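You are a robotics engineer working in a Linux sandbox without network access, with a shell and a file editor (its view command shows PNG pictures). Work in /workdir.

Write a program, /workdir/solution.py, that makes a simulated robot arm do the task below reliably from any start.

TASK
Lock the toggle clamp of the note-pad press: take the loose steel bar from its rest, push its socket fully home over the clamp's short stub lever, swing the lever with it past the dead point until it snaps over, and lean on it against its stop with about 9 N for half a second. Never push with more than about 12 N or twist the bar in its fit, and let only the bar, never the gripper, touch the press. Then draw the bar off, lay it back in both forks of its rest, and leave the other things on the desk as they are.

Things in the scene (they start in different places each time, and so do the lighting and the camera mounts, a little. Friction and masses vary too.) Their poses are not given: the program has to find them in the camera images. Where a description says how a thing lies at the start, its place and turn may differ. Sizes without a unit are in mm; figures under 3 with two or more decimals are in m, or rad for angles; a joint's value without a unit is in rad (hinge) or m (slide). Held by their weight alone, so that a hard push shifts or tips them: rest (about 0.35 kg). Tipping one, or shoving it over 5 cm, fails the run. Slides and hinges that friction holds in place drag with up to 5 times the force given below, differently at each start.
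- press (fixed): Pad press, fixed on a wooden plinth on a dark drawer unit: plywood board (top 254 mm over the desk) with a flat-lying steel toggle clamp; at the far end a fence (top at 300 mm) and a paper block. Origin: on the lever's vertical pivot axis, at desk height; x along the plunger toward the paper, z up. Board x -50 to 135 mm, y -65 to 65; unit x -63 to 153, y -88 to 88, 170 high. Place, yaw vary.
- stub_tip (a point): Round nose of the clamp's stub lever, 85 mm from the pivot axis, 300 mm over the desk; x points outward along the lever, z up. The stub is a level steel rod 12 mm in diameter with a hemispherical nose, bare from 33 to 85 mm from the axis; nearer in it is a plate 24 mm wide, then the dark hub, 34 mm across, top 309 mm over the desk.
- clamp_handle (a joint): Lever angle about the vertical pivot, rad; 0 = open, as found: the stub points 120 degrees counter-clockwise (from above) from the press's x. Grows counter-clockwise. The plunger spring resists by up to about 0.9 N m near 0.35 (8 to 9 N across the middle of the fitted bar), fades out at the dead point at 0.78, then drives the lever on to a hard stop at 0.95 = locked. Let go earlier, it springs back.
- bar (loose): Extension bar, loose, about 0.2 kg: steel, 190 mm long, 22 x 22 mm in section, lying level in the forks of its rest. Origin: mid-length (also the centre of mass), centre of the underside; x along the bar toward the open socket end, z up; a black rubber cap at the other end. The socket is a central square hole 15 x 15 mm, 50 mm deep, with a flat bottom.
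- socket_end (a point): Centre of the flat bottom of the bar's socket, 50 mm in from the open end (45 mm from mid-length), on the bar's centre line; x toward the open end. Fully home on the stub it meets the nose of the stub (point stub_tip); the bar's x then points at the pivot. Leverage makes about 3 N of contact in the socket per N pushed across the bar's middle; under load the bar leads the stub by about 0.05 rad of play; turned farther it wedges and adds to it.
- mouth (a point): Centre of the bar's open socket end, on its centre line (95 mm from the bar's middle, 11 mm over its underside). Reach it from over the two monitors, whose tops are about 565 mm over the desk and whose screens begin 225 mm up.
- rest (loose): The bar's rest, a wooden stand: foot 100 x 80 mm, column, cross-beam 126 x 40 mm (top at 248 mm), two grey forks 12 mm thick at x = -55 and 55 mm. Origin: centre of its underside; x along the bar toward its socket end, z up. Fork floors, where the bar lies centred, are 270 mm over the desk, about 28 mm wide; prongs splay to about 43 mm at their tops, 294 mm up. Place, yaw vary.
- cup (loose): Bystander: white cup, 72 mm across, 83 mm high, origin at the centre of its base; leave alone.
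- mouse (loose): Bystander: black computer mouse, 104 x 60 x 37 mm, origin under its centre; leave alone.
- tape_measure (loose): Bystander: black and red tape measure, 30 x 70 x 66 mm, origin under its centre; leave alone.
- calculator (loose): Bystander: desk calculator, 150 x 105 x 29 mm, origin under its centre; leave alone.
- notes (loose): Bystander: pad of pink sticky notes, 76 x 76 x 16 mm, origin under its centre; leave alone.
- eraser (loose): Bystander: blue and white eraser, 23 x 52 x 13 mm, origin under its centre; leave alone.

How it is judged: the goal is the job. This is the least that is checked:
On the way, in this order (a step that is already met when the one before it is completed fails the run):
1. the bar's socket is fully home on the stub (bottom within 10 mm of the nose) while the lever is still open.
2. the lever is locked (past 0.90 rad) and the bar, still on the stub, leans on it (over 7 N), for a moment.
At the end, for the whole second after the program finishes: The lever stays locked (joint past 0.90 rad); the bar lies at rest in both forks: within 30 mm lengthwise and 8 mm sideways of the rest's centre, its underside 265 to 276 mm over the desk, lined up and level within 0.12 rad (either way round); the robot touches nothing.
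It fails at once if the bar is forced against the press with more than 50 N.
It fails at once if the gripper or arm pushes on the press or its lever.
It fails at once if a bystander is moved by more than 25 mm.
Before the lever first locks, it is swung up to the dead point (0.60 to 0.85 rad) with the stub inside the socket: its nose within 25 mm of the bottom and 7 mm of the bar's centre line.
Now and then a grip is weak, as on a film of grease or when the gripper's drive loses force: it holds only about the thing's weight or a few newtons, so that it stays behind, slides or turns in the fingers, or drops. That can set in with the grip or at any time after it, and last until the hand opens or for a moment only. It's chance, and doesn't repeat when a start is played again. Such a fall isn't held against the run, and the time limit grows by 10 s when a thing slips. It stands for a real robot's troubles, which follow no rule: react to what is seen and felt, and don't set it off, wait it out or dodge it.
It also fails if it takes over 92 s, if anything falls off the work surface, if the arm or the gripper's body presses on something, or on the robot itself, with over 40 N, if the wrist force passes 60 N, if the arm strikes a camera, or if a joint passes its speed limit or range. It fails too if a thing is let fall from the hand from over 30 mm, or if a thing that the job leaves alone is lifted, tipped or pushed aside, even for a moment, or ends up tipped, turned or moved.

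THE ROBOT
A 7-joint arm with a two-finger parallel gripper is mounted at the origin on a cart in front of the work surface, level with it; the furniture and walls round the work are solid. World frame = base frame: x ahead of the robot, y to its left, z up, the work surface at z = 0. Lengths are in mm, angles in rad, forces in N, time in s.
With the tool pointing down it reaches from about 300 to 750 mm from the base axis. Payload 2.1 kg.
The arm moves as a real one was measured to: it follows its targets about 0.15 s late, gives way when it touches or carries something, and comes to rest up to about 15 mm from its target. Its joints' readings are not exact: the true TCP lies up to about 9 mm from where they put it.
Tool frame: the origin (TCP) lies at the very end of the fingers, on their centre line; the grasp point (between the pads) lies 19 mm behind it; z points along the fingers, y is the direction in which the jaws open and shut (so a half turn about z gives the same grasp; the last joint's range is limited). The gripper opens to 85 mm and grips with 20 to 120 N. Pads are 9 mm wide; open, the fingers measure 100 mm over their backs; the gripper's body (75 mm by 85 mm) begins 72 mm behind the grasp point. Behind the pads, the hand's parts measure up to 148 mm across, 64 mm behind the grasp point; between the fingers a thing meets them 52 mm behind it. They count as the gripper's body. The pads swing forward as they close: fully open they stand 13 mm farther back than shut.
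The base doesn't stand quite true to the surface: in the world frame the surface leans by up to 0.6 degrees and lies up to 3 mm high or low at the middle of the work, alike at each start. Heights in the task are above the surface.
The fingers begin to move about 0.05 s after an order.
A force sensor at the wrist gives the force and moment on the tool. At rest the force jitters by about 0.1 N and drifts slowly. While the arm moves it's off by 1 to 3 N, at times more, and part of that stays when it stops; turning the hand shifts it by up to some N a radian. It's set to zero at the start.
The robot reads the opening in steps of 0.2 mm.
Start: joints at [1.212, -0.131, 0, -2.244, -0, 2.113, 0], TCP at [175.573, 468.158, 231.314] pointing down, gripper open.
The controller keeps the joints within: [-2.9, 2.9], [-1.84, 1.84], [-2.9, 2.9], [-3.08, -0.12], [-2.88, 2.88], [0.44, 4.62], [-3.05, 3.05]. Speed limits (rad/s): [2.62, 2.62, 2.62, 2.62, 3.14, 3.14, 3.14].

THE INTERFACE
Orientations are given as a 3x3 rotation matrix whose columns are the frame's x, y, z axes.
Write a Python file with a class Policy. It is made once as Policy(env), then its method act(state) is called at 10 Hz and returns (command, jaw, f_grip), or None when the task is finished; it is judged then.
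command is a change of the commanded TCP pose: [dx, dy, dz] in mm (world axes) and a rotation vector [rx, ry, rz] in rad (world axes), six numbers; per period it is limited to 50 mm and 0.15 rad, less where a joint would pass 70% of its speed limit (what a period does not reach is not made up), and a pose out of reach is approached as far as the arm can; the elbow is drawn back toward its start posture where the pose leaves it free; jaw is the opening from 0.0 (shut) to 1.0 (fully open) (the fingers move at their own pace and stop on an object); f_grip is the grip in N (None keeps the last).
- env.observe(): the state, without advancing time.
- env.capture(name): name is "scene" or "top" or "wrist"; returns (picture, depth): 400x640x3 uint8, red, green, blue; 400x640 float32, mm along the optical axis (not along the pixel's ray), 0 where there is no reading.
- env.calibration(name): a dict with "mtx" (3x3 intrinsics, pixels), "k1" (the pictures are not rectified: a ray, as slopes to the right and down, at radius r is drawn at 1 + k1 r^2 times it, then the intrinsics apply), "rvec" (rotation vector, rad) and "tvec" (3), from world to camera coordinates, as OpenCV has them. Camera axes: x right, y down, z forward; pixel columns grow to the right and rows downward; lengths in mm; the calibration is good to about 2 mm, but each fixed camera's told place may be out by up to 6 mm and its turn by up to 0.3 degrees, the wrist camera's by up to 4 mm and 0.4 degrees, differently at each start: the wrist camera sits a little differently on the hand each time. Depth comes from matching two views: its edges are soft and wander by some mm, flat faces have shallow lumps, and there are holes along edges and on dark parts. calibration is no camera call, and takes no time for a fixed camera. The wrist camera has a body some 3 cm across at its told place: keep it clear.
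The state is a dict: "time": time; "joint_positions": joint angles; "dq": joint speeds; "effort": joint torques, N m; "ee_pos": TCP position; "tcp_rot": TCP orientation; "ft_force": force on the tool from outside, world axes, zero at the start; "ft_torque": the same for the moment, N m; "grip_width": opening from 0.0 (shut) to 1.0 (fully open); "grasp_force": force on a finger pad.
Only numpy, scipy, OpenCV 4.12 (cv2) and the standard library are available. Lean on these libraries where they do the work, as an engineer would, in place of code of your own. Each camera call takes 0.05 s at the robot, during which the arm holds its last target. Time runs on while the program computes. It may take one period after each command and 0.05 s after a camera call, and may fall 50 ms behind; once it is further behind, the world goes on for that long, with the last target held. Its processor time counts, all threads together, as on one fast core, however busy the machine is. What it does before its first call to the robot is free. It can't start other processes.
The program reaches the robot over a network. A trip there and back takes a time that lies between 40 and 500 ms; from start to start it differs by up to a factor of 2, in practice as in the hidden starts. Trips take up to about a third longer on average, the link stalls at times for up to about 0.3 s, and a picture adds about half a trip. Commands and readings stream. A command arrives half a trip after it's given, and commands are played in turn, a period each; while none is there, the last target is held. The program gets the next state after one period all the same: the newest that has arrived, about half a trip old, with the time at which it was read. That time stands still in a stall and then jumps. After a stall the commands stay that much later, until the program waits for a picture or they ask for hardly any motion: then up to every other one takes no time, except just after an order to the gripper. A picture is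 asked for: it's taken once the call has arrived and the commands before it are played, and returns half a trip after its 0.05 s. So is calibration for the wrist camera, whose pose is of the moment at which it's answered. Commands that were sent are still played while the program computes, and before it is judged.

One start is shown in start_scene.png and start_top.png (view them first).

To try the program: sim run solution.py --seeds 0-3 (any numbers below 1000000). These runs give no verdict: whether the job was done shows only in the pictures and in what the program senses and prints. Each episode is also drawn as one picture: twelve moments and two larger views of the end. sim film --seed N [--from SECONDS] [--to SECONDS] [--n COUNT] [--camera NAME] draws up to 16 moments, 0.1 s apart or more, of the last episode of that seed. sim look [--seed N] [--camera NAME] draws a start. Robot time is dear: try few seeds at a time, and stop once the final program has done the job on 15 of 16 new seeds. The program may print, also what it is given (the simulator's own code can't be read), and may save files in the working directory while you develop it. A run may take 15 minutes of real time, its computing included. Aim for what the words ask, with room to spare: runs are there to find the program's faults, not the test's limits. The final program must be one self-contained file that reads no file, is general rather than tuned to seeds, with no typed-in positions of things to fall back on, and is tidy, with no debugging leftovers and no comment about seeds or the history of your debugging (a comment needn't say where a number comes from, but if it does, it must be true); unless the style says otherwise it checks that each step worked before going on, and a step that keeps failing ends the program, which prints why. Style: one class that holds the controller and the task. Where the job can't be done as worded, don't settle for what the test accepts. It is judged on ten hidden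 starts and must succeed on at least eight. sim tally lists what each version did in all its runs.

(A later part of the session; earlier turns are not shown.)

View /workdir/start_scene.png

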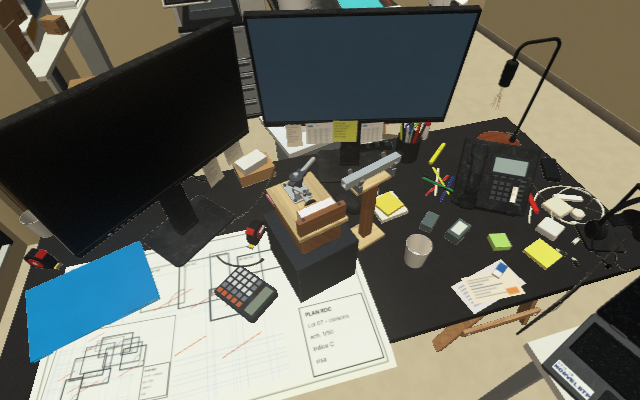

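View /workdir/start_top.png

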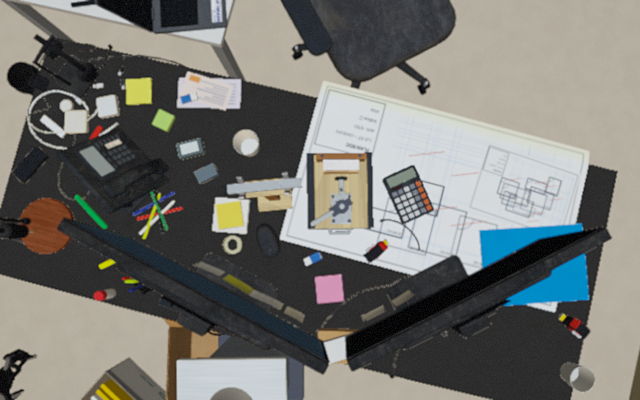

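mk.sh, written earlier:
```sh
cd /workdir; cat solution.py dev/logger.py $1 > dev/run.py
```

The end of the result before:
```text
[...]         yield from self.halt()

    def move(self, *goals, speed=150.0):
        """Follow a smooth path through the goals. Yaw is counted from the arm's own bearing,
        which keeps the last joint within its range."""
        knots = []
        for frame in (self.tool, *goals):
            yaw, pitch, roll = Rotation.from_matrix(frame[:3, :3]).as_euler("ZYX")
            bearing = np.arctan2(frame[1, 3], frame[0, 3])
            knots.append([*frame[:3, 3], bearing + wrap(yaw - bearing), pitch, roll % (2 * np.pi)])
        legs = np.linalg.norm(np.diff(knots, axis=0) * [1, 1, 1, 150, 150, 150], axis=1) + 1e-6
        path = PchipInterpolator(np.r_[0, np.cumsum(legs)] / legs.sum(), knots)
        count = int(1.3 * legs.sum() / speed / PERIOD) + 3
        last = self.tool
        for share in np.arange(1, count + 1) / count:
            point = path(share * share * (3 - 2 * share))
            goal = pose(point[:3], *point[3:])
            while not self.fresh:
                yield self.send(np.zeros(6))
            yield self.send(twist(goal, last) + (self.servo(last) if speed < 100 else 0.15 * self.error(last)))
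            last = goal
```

```bash
cd /workdir; PYTHONPATH=dev python3 - <<'E'
from ed import *
rep("within(np.linalg.inv(self.tool), self.wrist_cloud(reach=600)[0][::40])","self.world_cloud(reach=600)[::40]")
rep("within(np.linalg.inv(self.tool), self.wrist_cloud()[0])","self.world_cloud()")
rep("    def calibrate(self):",'''    def world_cloud(self, reach=200):
        points = self.wrist_cloud(reach)[0]
        return points @ self.tool[:3, :3].T + self.tool[:3, 3]

    def calibrate(self):''')
rep('''            points = self.wrist_cloud()[0]
            bar = self.fit_bar(points, np.linalg.inv(self.tool) @ expected, side=20, height=20)
            if bar is not None:
                bar = self.tool @ bar
''','''            bar = self.fit_bar(self.world_cloud(), expected, side=20, height=20)
            if bar is not None:
''')
E
for k in swing off on; do
case $k in swing) c="ph.endswith('swing') and s.angle>0.45";; off) c="ph.endswith('slide_off') and s.gap>27";; on) c="ph.endswith('push_on') and s.gap<27";; esac
cat > dev/inj_$k.py <<E

_L=Policy
class Policy(_L):
    stage=0
    def act(s,st):
        r=_L.act(s,st)
        if r is None: return r
        ph=s.phase()
        if s.stage==0 and $c: s.stage=1; print('inject',s.time)
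        if s.stage==1 and r[1]>0: s.stage=2
        return (r[0],24/85,r[2]) if s.stage==1 else r
E
done
sh dev/mk.sh dev/inj_swing.py; sim run dev/run.py --seeds 21 | grep -v -e run$;  python3 dev/show.py | sed -n '22,200p' | cut -c1-85
sh dev/mk.sh dev/inj_off.py; sim run dev/run.py --seeds 22 | grep -v -e run$;  python3 dev/show.py | sed -n '26,200p'| cut -c1-110
sh dev/mk.sh dev/inj_on.py; sim run dev/run.py --seeds 23 | grep -v -e run$;  python3 dev/show.py | sed -n '22,200p'| cut -c1-110
```

```text
seed 21: ran (43.68 s)
  peaks (forces smoothed over 0.04 s; joint_speed as a share of its limit): {'wrist_N': 9.53, 'joint_speed': 0.39}
  printed:
    log 294280
    prongs [[219.0, -81.0], [206.0, -129.0], [113.0, -52.0], [100.0, -100.0]] slant 0.00 room 427 back 0.0
    inject 32.2667
    Stopped at 42.3 s: the bar has dropped out of the hand, and the monitors bar the way to the desk
seed 21 drawn, picture: /workdir/pics/film_28_21.png
 21.6 take_and_fit/seat/push_on/settle                     n=14 maxF  0.7 Mz 0.04 clr
 23.2 take_and_fit/seat/push_on/settle/halt                n= 3 maxF  0.3 Mz 0.02 clr
 23.5 take_and_fit/seat/push_on                            n=45 maxF  3.3 Mz 0.04 clr
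 28.0 lock/swing                                           n=105 maxF  9.6 Mz 0.20 cl
 38.7 lock/ease_to                                         n=30 maxF  9.6 Mz 0.08 clr
 41.7 lock/ease_to/halt                                    n= 2 maxF  2.0 Mz 0.02 clr
 41.9 end                                                  n= 1 maxF  2.0 Mz 0.00 clr
seed 22: ran (44.57 s, 0.05 s of it while the program computed)
  peaks (forces smoothed over 0.04 s; joint_speed as a share of its limit): {'wrist_N': 10.16, 'joint_speed': 0.27}
  printed:
    log 280144
    prongs [[273.0, -120.0], [266.0, -169.0], [164.0, -105.0], [157.0, -155.0]] slant 0.00 room 407 back 0.0
    exit [0.2 0. ] room 348
    inject 40.9667
    Stopped at 43.2 s: the bar has dropped out of the hand, and the monitors bar the way to the desk
seed 22 drawn, picture: /workdir/pics/film_29_22.png
 36.8 lock/ease_to                                         n=16 maxF  8.9 Mz 0.26 clr [16 64 97]
 38.4 lock/ease_to/halt                                    n= 3 maxF  1.7 Mz 0.07 clr [ 17  65 102]
 38.7 draw_off/slide_off                                   n=39 maxF  3.3 Mz 0.09 clr [17 64 91]
 42.9 end                                                  n= 1 maxF  2.6 Mz 0.04 clr [32 82 89]
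seed 23: ran (32.32 s, 0.12 s of it while the program computed)
  peaks (forces smoothed over 0.04 s; joint_speed as a share of its limit): {'wrist_N': 2.93, 'joint_speed': 0.27}
  printed:
    log 310907
    prongs [[193.0, -112.0], [181.0, -160.0], [86.0, -86.0], [74.0, -135.0]] slant 0.20 room 343 back 0.0
    inject 26.9
    Stopped at 30.9 s: the bar has dropped out of the hand, and the monitors bar the way to the desk
seed 23 drawn, picture: /workdir/pics/film_30_23.png
 21.8 take_and_fit/seat/push_on/settle                     n= 6 maxF  0.7 Mz 0.04 clr [33 57 81]
 22.5 take_and_fit/seat/push_on/settle/halt                n= 4 maxF  0.8 Mz 0.02 clr [33 58 82]
 22.9 take_and_fit/seat/push_on                            n=77 maxF  2.9 Mz 0.05 clr [26 60 83]
 30.6 end                                                  n= 1 maxF  2.7 Mz 0.01 clr [ 26  75 112]
```

```bash
cd /workdir/dev; python3 - <<'E'
import pickle,cv2,numpy as np
from u import hmap
rows=[]
for n in ('294280','280144','310907'):
    S=pickle.load(open(f'../data/s{n}.pkl','rb'));_,st,im,d,ph=S[-1];h=hmap(d,120,320);h[d==0]=0;rows.append(np.hstack([im[...,::-1],h]))
cv2.imwrite('../pics/a.png',np.vstack(rows))
E
cd ..; python3 dev/show.py 294280 32 42.5 5 | cut -c1-175;python3 dev/show.py 280144 40.5 43 2 | cut -c1-175; python3 dev/show.py 310907 26.5 31 4 | cut -c1-175
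```

View /workdir/pics/a.png

```text
 32.1 swing      a 0.433 g  -0.4 m [95.60  3.95 -0.56] r [ 0.56 -0.27  4.16] F [-2.62  7.40 -0.75] M [ 0.08  0.08 -0.11] u [-0.02 -2.00 -0.01] w 17.2 gf 101
 32.6 swing      a 0.499 g  -0.6 m [95.84  4.21 -0.86] r [ 0.42 -0.44  4.44] F [-2.29  7.89 -1.04] M [0.09 0.03 0.05] u [ 0.04 -2.00 -0.07] w 24.0 gf 4
 33.1 swing      a 0.577 g  -0.6 m [95.83  4.26 -1.06] r [ 0.19 -0.40  4.48] F [-2.42  7.11 -0.14] M [ 0.10 -0.02  0.06] u [ 0.02 -2.00  0.00] w 24.0 gf 4
 33.6 swing      a 0.682 g  -0.5 m [95.60  2.16 -1.42] r [-0.25 -0.00  2.28] F [-1.60  5.44  0.27] M [0.14 0.03 0.06] u [ 0.08 -1.00  0.00] w 24.0 gf 3
 34.1 swing      a 0.774 g  -0.2 m [95.28 -0.45 -1.67] r [-0.44  0.05 -0.47] F [-1.60  3.62  0.28] M [ 0.04 -0.16  0.06] u [ 0.08 -1.00  0.04] w 24.0 gf 2
 34.6 swing      a 0.845 g  -0.7 m [95.79 -3.02 -0.42] r [-0.40 -0.16 -3.18] F [-0.32  0.66  1.19] M [ 0.35 -0.00  0.01] u [ 0.34 -1.00  0.10] w 24.0 gf 1
 35.1 swing      a 0.908 g  -0.5 m [95.89 -5.11  0.15] r [-0.25 -0.25 -5.39] F [-0.17 -0.73  1.12] M [0.33 0.01 0.02] u [ 0.19 -1.20  0.08] w 24.0 gf 1
 35.6 swing      a 0.962 g   1.0 m [95.28 -9.25  1.11] r [-0.39 -0.38 -9.76] F [-0.01 -0.11  2.02] M [ 0.23 -0.05  0.00] u [ 0.22 -1.20  0.26] w 24.0 gf 0
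 36.1 swing      a 1.001 g   0.1 m [95.61 -6.47  2.75] r [ 0.53 -0.60 -6.82] F [-0.56 -0.08  1.32] M [ 0.41 -0.20  0.00] u [ 0.11 -1.20 -0.08] w 24.0 gf 0
 36.6 swing      a 1.007 g  -0.2 m [95.69 -4.78  3.16] r [ 0.79 -0.33 -5.03] F [0.11 2.67 2.04] M [ 0.20 -0.06  0.03] u [ 0.24 -1.20 -0.14] w 24.0 gf 1
 37.1 swing      a 1.015 g  -0.3 m [95.79 -5.11  2.37] r [ 0.68  0.32 -5.38] F [-0.41  5.05  2.64] M [ 0.27 -0.06  0.06] u [ 0.13 -1.14  0.03] w 24.0 gf 3
 37.6 swing      a 1.021 g  -0.2 m [95.73 -5.24  2.49] r [ 0.65  0.31 -5.52] F [-0.51  7.03  2.56] M [ 0.34 -0.15  0.07] u [ 0.06 -0.59 -0.02] w 24.0 gf 4
 38.1 swing      a 1.024 g  -0.2 m [95.68 -5.47  2.52] r [ 0.50  0.32 -5.76] F [-0.22  8.42  2.85] M [ 0.32 -0.10  0.08] u [ 0.07 -0.08  0.03] w 24.0 gf 4
 38.6 swing      a 1.025 g  -0.1 m [95.64 -5.60  2.44] r [ 0.42  0.34 -5.90] F [0.04 9.15 2.76] M [ 0.31 -0.04  0.07] u [ 0.11 -0.00  0.03] w 24.0 gf 5
 39.1 ease_to    a 1.021 g  -0.4 m [95.78 -4.58  2.39] r [-0.17  0.43 -4.83] F [0.14 6.79 2.06] M [ 0.26 -0.07  0.07] u [0.06 1.60 0.30] w 24.0 gf 3
 39.6 ease_to    a 1.013 g  -0.5 m [95.93 -4.98  2.40] r [-0.79  0.48 -5.24] F [-1.67  3.85  1.26] M [ 0.38 -0.10  0.06] u [-0.41  0.86  0.19] w 24.0 gf 2
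 40.1 ease_to    a 1.010 g  -0.3 m [95.95 -5.77  3.16] r [-0.96  0.37 -6.07] F [-1.57  3.38  0.16] M [0.29 0.02 0.06] u [-0.40  0.75 -0.09] w 24.0 gf 2
 40.6 ease_to    a 1.008 g   0.1 m [95.81 -5.54  5.47] r [-0.99  0.04 -5.83] F [0.55 2.66 1.19] M [ 0.32 -0.11  0.02] u [0.14 0.67 0.26] w 24.0 gf 1
 41.1 ease_to    a 1.006 g   0.1 m [95.85 -5.32  6.15] r [-0.93 -0.06 -5.60] F [-0.02  1.59  1.63] M [ 0.32 -0.04  0.01] u [-0.01  0.36 -0.06] w 24.0 gf 1
 41.6 ease_to    a 1.002 g   0.1 m [95.92 -5.08  6.43] r [-0.65 -0.14 -5.35] F [-0.06  0.21  1.87] M [ 0.30 -0.03  0.01] u [-0.00  0.24 -0.06] w 24.0 gf 0
 40.6 slide_off  a 0.949 g  20.5 m [74.57  0.39 -2.01] r [ 0.10 11.78  0.40] F [ 0.64  0.23 -0.30] M [ 0.14 -0.11 -0.04] u [-1.63 -0.08  0.83] w 17.8 gf 100
 40.8 slide_off  a 0.951 g  23.9 m [71.19  0.32 -2.04] r [ 0.08 13.27  0.34] F [ 0.54  0.14 -0.94] M [ 0.17 -0.11 -0.05] u [-1.57  0.07  0.97] w 17.8 gf 100
 41.0 slide_off  a 0.951 g  27.4 m [67.62  0.31 -2.03] r [ 0.19 14.91  0.31] F [ 0.27  0.45 -0.42] M [ 0.08 -0.24 -0.01] u [-1.55 -0.01  0.94] w 17.8 gf 100
 41.2 slide_off  a 0.949 g  30.4 m [64.59  0.61 -1.12] r [ 0.12 16.82  0.63] F [0.17 0.05 2.64] M [ 0.19 -0.36 -0.04] u [-1.33 -0.02  2.03] w 24.0 gf 0
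 41.4 slide_off  a 0.949 g  33.4 m [61.64  0.66  2.62] r [-0.02 18.48  0.70] F [-0.32 -0.10  2.90] M [ 0.24 -0.55 -0.06] u [-1.51 -0.10  0.46] w 24.0 gf 0
 41.6 slide_off  a 0.951 g  36.0 m [59.06  0.47  3.27] r [ 0.14 20.05  0.49] F [0.19 0.27 2.59] M [ 0.14 -0.41 -0.03] u [-1.50  0.12  0.52] w 24.0 gf 0
 41.8 slide_off  a 0.955 g  37.9 m [57.18 -0.13  3.28] r [ 0.26 20.59 -0.16] F [ 0.50 -0.08  2.77] M [ 0.24 -0.36 -0.07] u [-1.51  0.41  0.46] w 24.0 gf 0
 42.0 slide_off  a 0.961 g  38.9 m [56.18 -0.95  3.21] r [ 0.33 20.72 -1.04] F [0.33 0.03 2.57] M [ 0.19 -0.40 -0.06] u [-1.52  0.68  0.34] w 24.0 gf 0
 42.2 slide_off  a 0.962 g  39.7 m [55.47 -1.15  4.76] r [ 0.29 20.66 -1.25] F [-0.03  0.34  2.38] M [ 0.11 -0.47 -0.00] u [-1.53  0.62  0.33] w 24.0 gf 0
 42.4 slide_off  a 0.958 g  41.7 m [53.70 -0.81  7.53] r [ 0.17 20.50 -0.88] F [ 0.48 -0.12  3.00] M [ 0.23 -0.40 -0.07] u [-1.72  0.25 -0.44] w 24.0 gf 0
 42.6 slide_off  a 0.947 g  46.6 m [48.73  0.13  7.55] r [ 0.28 20.89  0.11] F [-0.05  0.18  2.54] M [ 0.16 -0.48 -0.02] u [-1.65 -0.39 -0.08] w 24.0 gf 0
 42.8 slide_off  a 0.940 g  52.4 m [42.89  0.64  6.81] r [ 0.47 21.43  0.63] F [0.14 0.24 2.78] M [ 0.14 -0.48 -0.03] u [-1.52 -0.63  0.51] w 24.0 gf 0
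 26.5 push_on    a 0.012 g  29.1 m [65.93 -1.52 -1.77] r [-0.72 19.32 -0.76] F [ 0.23  0.57 -0.04] M [0.16 0.06 0.02] u [ 0.93  0.64 -1.18] w 16.8 gf 101
 26.9 push_on    a 0.002 g  24.7 m [70.32  1.16 -2.32] r [-1.50 16.46  1.49] F [-0.16  0.35 -0.01] M [-0.06  0.02  0.04] u [ 0.96 -0.39 -0.61] w 16.8 gf 101
 27.3 push_on    a -0.007 g  20.2 m [74.92  2.69  1.71] r [ 0.29 11.55  2.44] F [-0.42  0.20  2.86] M [-0.03  0.00  0.02] u [ 1.08 -0.18  0.41] w 24.0 gf 0
 27.7 push_on    a 0.008 g  16.9 m [78.18 -1.08  2.89] r [ 0.24  9.49 -0.70] F [-0.20  0.22  2.44] M [-0.03  0.13  0.03] u [1.06 0.35 0.36] w 24.0 gf 0
 28.1 push_on    a 0.007 g  14.2 m [80.93 -1.20  3.88] r [ 0.21  8.57 -0.90] F [-0.11 -0.03  1.96] M [0.03 0.20 0.00] u [1.03 0.34 0.23] w 24.0 gf 0
 28.5 push_on    a 0.005 g  12.3 m [83.03 -0.78  5.87] r [ 0.26  7.87 -0.56] F [ 0.07 -0.02  2.11] M [ 0.03  0.26 -0.01] u [ 0.96  0.16 -0.59] w 24.0 gf 0
 28.9 push_on    a 0.004 g  10.0 m [85.30 -0.58  5.33] r [ 0.04  7.68 -0.44] F [-0.12 -0.08  2.45] M [ 0.05  0.19 -0.01] u [ 1.01  0.08 -0.03] w 24.0 gf 0
 29.3 push_on    a -0.003 g   5.7 m [89.55  0.21  4.63] r [-0.16  7.37  0.09] F [-0.25  0.30  2.83] M [-0.04  0.13  0.03] u [ 0.97 -0.12 -0.60] w 24.0 gf 0
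 29.7 push_on    a -0.002 g   1.8 m [93.53 -0.08  5.25] r [-0.13  6.38 -0.14] F [0.09 0.33 1.98] M [-0.07  0.31  0.01] u [ 0.99 -0.09 -0.12] w 24.0 gf 0
 30.1 push_on    a 0.002 g  -1.8 m [97.07 -0.79  4.24] r [-0.11  5.85 -0.78] F [-0.08 -0.27  2.21] M [ 0.11  0.25 -0.01] u [1.01 0.20 0.21] w 24.0 gf 0
 30.5 push_on    a -0.005 g  -5.8 m [101.23  -0.31   5.12] r [ 0.08  5.61 -0.49] F [-0.13  0.15  2.50] M [-0.01  0.23  0.01] u [ 1.00 -0.29  0.05] w 24.0 gf 0
```

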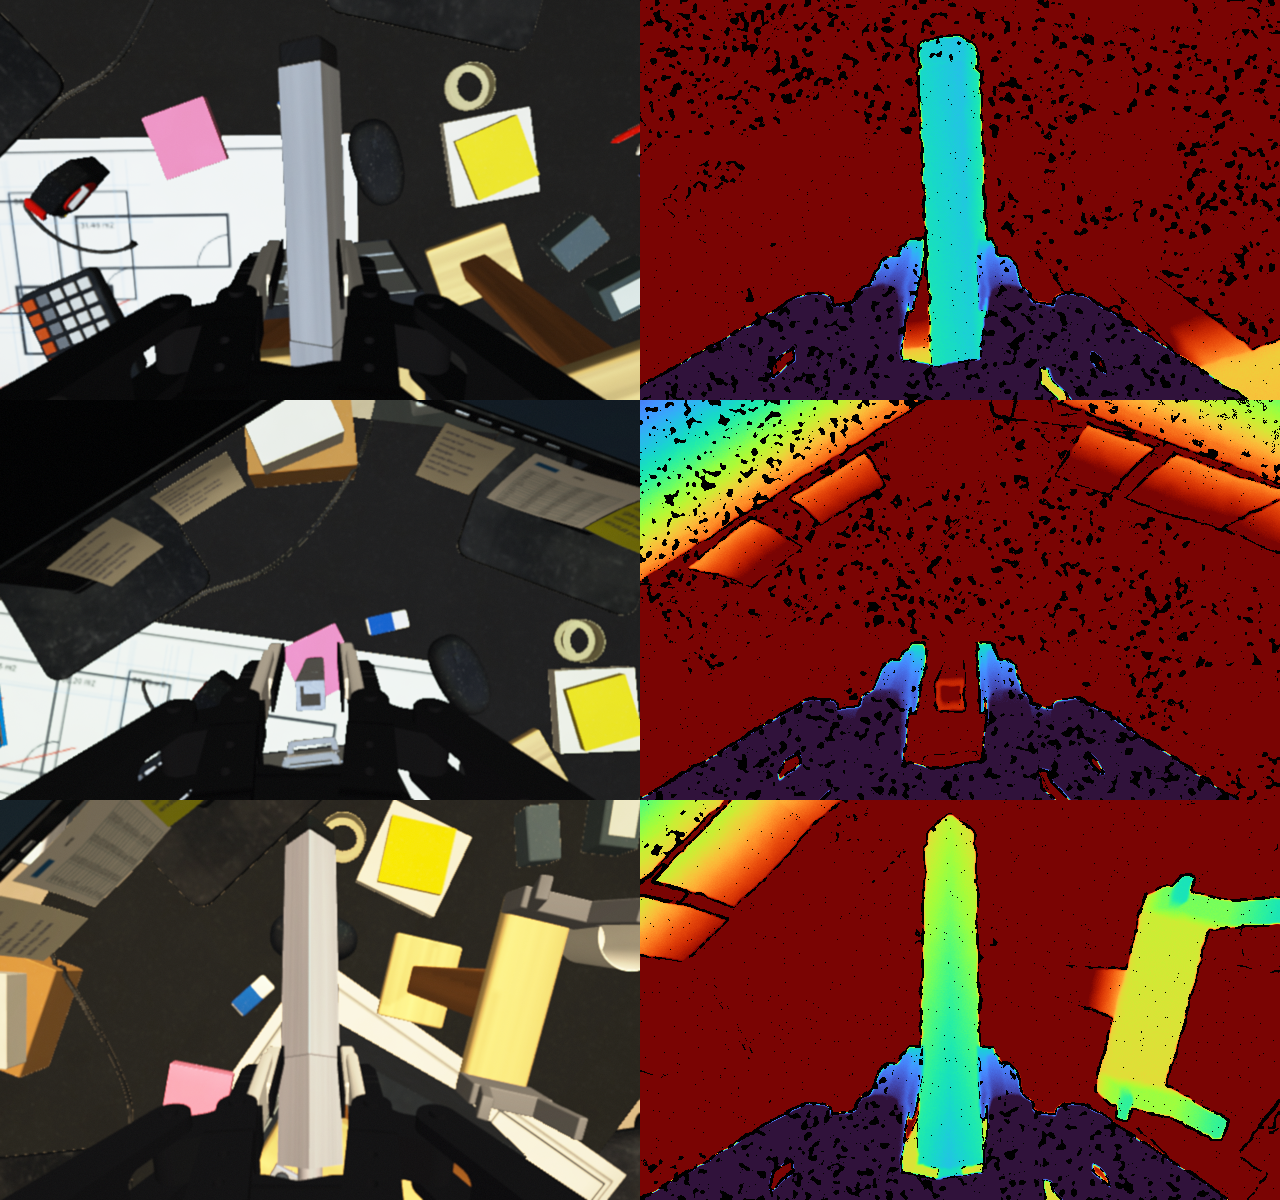

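```bash
cd /workdir; python3 dev/show.py 285656 | sed -n 22,40p | cut -c1-90; cd dev; python3 - <<'E'
import pickle,cv2,numpy as np
S=pickle.load(open('../data/s285656.pkl','rb'));I=[s for s in S if 27<s[1]['time']<36];print([(round(s[1]['time'],1),round(s[1]['grip_width']*85,1)) for s in I])
cv2.imwrite('../pics/a.png',np.hstack([s[2][:,200:440,::-1] for s in I]))
E
cd ..; python3 dev/show.py 285656 27 35 3 | cut -c1-175
```

View /workdir/pics/a.png

```text
 21.5 take_and_fit/seat/push_on/settle                     n= 8 maxF  2.7 Mz 0.18 clr [ 7 
 22.5 take_and_fit/seat/push_on/settle/halt                n= 3 maxF  2.5 Mz 0.19 clr [14 
 22.8 take_and_fit/seat/push_on                            n=49 maxF  3.2 Mz 0.03 clr [15 
 27.7 take_and_fit/seat/regrip/grip/release                n= 3 maxF  4.9 Mz 0.02 clr [ 24
 28.1 take_and_fit/seat/regrip/grip/halt                   n= 2 maxF  3.0 Mz 0.04 clr [ 25
 28.3 take_and_fit/seat/regrip/grip/move                   n= 8 maxF  3.0 Mz 0.02 clr [ 18
 29.3 take_and_fit/seat/regrip/grip/settle                 n=25 maxF  3.1 Mz 0.01 clr [  3
 31.8 take_and_fit/seat/regrip/grip/settle/halt            n= 3 maxF  2.7 Mz 0.02 clr [  6
 32.1 take_and_fit/seat/regrip/grip/wait                   n= 7 maxF  4.6 Mz 0.02 clr [  6
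 32.8 take_and_fit/seat/push_on                            n= 9 maxF  3.3 Mz 0.04 clr [  7
 33.8 lock/swing                                           n=109 maxF  9.4 Mz 0.34 clr [14
 44.9 lock/ease_to                                         n=30 maxF  9.2 Mz 0.23 clr [ 14
 47.9 lock/ease_to/halt                                    n= 3 maxF  2.0 Mz 0.07 clr [ 15
 48.2 draw_off/slide_off                                   n=25 maxF  1.5 Mz 0.15 clr [ 2 
 51.0 put_back/return_to_rest/move                         n=33 maxF  1.5 Mz 0.05 clr [ 0 
 54.4 put_back/return_to_rest/lay_down/move                n=11 maxF  1.3 Mz 0.03 clr [ -5
 55.6 put_back/return_to_rest/lay_down/settle              n= 2 maxF  0.6 Mz 0.00 clr [ -4
 55.9 put_back/return_to_rest/lay_down/settle/halt         n= 5 maxF  0.6 Mz 0.01 clr [ -2
 56.4 put_back/return_to_rest/lay_down                     n=11 maxF  0.7 Mz 0.02 clr [ -3
[(27.8, 16.3), (28.5, 41.9), (32.9, 17.4), (34.0, 17.4)]
 27.1 push_on    a -0.003 g  -0.7 m [95.69  0.38 -0.29] r [-0.06  0.09  0.30] F [-0.48 -0.10 -0.31] M [ 0.03 -0.13 -0.00] u [ 1.00 -0.11  0.06] w 17.6 gf 86
 27.4 push_on    a -0.000 g  -1.4 m [96.40  0.18 -0.31] r [-0.28  0.38  0.18] F [-2.16  0.15 -0.10] M [ 0.04 -0.10  0.02] u [ 1.00  0.05 -0.07] w 17.6 gf 86
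 27.7 release    a 0.005 g  -1.5 m [96.55 -0.55 -0.59] r [-0.37 -0.77 -0.40] F [-4.58  0.42  0.27] M [-0.04 -0.22  0.02] u [0.00 0.00 0.00] w 16.3 gf 106
 28.1 halt       a 0.009 g  -5.6 m [100.57  -1.26   2.46] r [-0.10 -1.34 -1.04] F [0.42 0.55 2.89] M [-0.17  0.06  0.04] u [0.00 0.00 0.00] w 41.2 gf 0
 28.6 move       a 0.013 g  -7.6 m [102.64  -1.84   3.02] r [ 0.01 -1.46 -1.57] F [-0.59  0.44  2.59] M [-0.13 -0.19  0.02] u [-0.69  0.10 -1.44] w 41.9 gf 0
 28.9 move       a 0.012 g  -7.3 m [102.34  -1.18   3.27] r [-0.38 -1.83 -0.90] F [-0.35  0.15  2.53] M [-0.04 -0.12  0.01] u [-1.42  0.01 -3.31] w 41.9 gf 0
 29.2 move       a -0.008 g  -4.9 m [100.06   4.01  -3.67] r [-1.66 -5.32  3.93] F [-0.78 -0.27  2.37] M [ 0.12 -0.17  0.01] u [-0.88 -0.81  0.36] w 41.9 gf 0
 29.5 settle     a 0.004 g   0.1 m [94.87  1.88 -1.99] r [ -1.20 -11.73   2.07] F [-0.81 -0.39  2.10] M [ 0.15 -0.00 -0.01] u [ 0.62  0.44 -0.37] w 41.9 gf 0
 29.8 settle     a 0.028 g   1.6 m [92.90 -2.89  3.35] r [ -0.23 -13.91  -1.97] F [-0.67 -0.20  3.01] M [0.03 0.06 0.00] u [ 0.68  0.54 -0.53] w 41.9 gf 0
 30.1 settle     a 0.033 g   1.0 m [93.57 -4.02  2.21] r [ -0.29 -13.97  -2.97] F [-0.83 -0.53  2.68] M [0.14 0.01 0.01] u [ 0.23  0.94 -0.41] w 41.9 gf 0
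 30.4 settle     a 0.039 g   0.7 m [94.16 -4.83  0.20] r [ -0.56 -13.75  -3.66] F [-0.78 -0.05  2.41] M [0.00 0.02 0.01] u [0.29 0.97 0.54] w 41.9 gf 0
 30.7 settle     a 0.027 g  -0.8 m [95.66 -3.29 -0.20] r [ -0.43 -13.78  -2.51] F [-0.81 -0.21  2.16] M [0.05 0.01 0.00] u [-0.43  0.39  0.06] w 41.9 gf 0
 31.0 settle     a 0.004 g  -3.4 m [98.01 -0.38  1.21] r [  0.13 -13.99  -0.26] F [-0.52 -0.46  2.15] M [ 0.12  0.09 -0.00] u [-0.83 -0.32  0.13] w 41.9 gf 0
 31.3 settle     a -0.007 g  -2.6 m [97.40  0.72  0.09] r [  0.52 -13.54   0.56] F [-0.56 -0.62  2.01] M [ 0.15  0.08 -0.00] u [-0.52 -0.60  0.18] w 41.9 gf 0
 31.6 settle     a -0.010 g  -2.6 m [97.38  0.95  0.36] r [  0.73 -13.44   0.72] F [-0.36 -0.21  2.34] M [0.02 0.14 0.00] u [-0.63 -0.60  0.14] w 41.9 gf 0
 31.9 halt       a -0.002 g  -1.7 m [96.52 -0.00  0.02] r [  0.36 -13.09  -0.05] F [-0.52 -0.49  2.38] M [0.11 0.08 0.01] u [0.00 0.00 0.00] w 41.9 gf 0
 32.2 wait       a 0.003 g  -1.0 m [95.82 -0.60  0.03] r [  0.08 -12.83  -0.52] F [-0.33 -0.30  2.38] M [0.06 0.13 0.01] u [0.00 0.00 0.00] w 41.9 gf 0
 32.5 wait       a 0.003 g  -0.9 m [95.66 -0.60  0.61] r [  0.08 -12.72  -0.53] F [-0.59 -0.18  2.13] M [0.08 0.06 0.01] u [0.00 0.00 0.00] w 17.4 gf 99
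 32.8 push_on    a 0.003 g   0.1 m [94.72 -0.62  2.18] r [ 0.09 -7.96 -0.53] F [-0.74 -0.07  2.41] M [0.04 0.01 0.00] u [1.00 0.33 2.50] w 17.4 gf 99
 33.2 push_on    a 0.008 g   0.4 m [94.46 -1.45  2.01] r [-0.32 -7.08 -1.25] F [-1.04 -0.07 -0.35] M [ 0.05 -0.04  0.00] u [1.00 0.57 1.48] w 17.4 gf 99
 33.5 push_on    a 0.007 g  -1.0 m [95.98 -1.94  1.11] r [-1.21 -2.47 -1.80] F [-2.38 -0.26 -0.96] M [0.07 0.05 0.01] u [1.00 0.33 0.93] w 17.4 gf 99
 33.8 swing      a 0.001 g  -0.0 m [95.01 -0.12  0.99] r [-0.55  1.61 -0.09] F [-4.09 -1.04 -0.73] M [ 0.12  0.14 -0.03] u [-0.32 -2.00 -0.31] w 17.4 gf 99
 34.3 swing      a 0.002 g  -0.0 m [95.05  0.77  1.10] r [-0.40  1.64  0.90] F [-4.85 -1.34 -0.96] M [ 0.09  0.07 -0.06] u [-0.47 -2.00 -0.40] w 17.4 gf 99
 34.6 swing      a 0.023 g  -0.2 m [95.12  1.27  0.29] r [-0.18  2.02  2.19] F [-4.42 -1.57  0.10] M [ 0.05 -0.00 -0.16] u [-0.38 -2.00 -0.21] w 17.4 gf 99
 34.9 swing      a 0.054 g   0.0 m [94.83  0.75  0.60] r [0.40 1.99 2.76] F [ 0.03  0.95 -0.96] M [ 0.10  0.18 -0.11] u [ 0.51 -2.00 -0.35] w 17.4 gf 99
```

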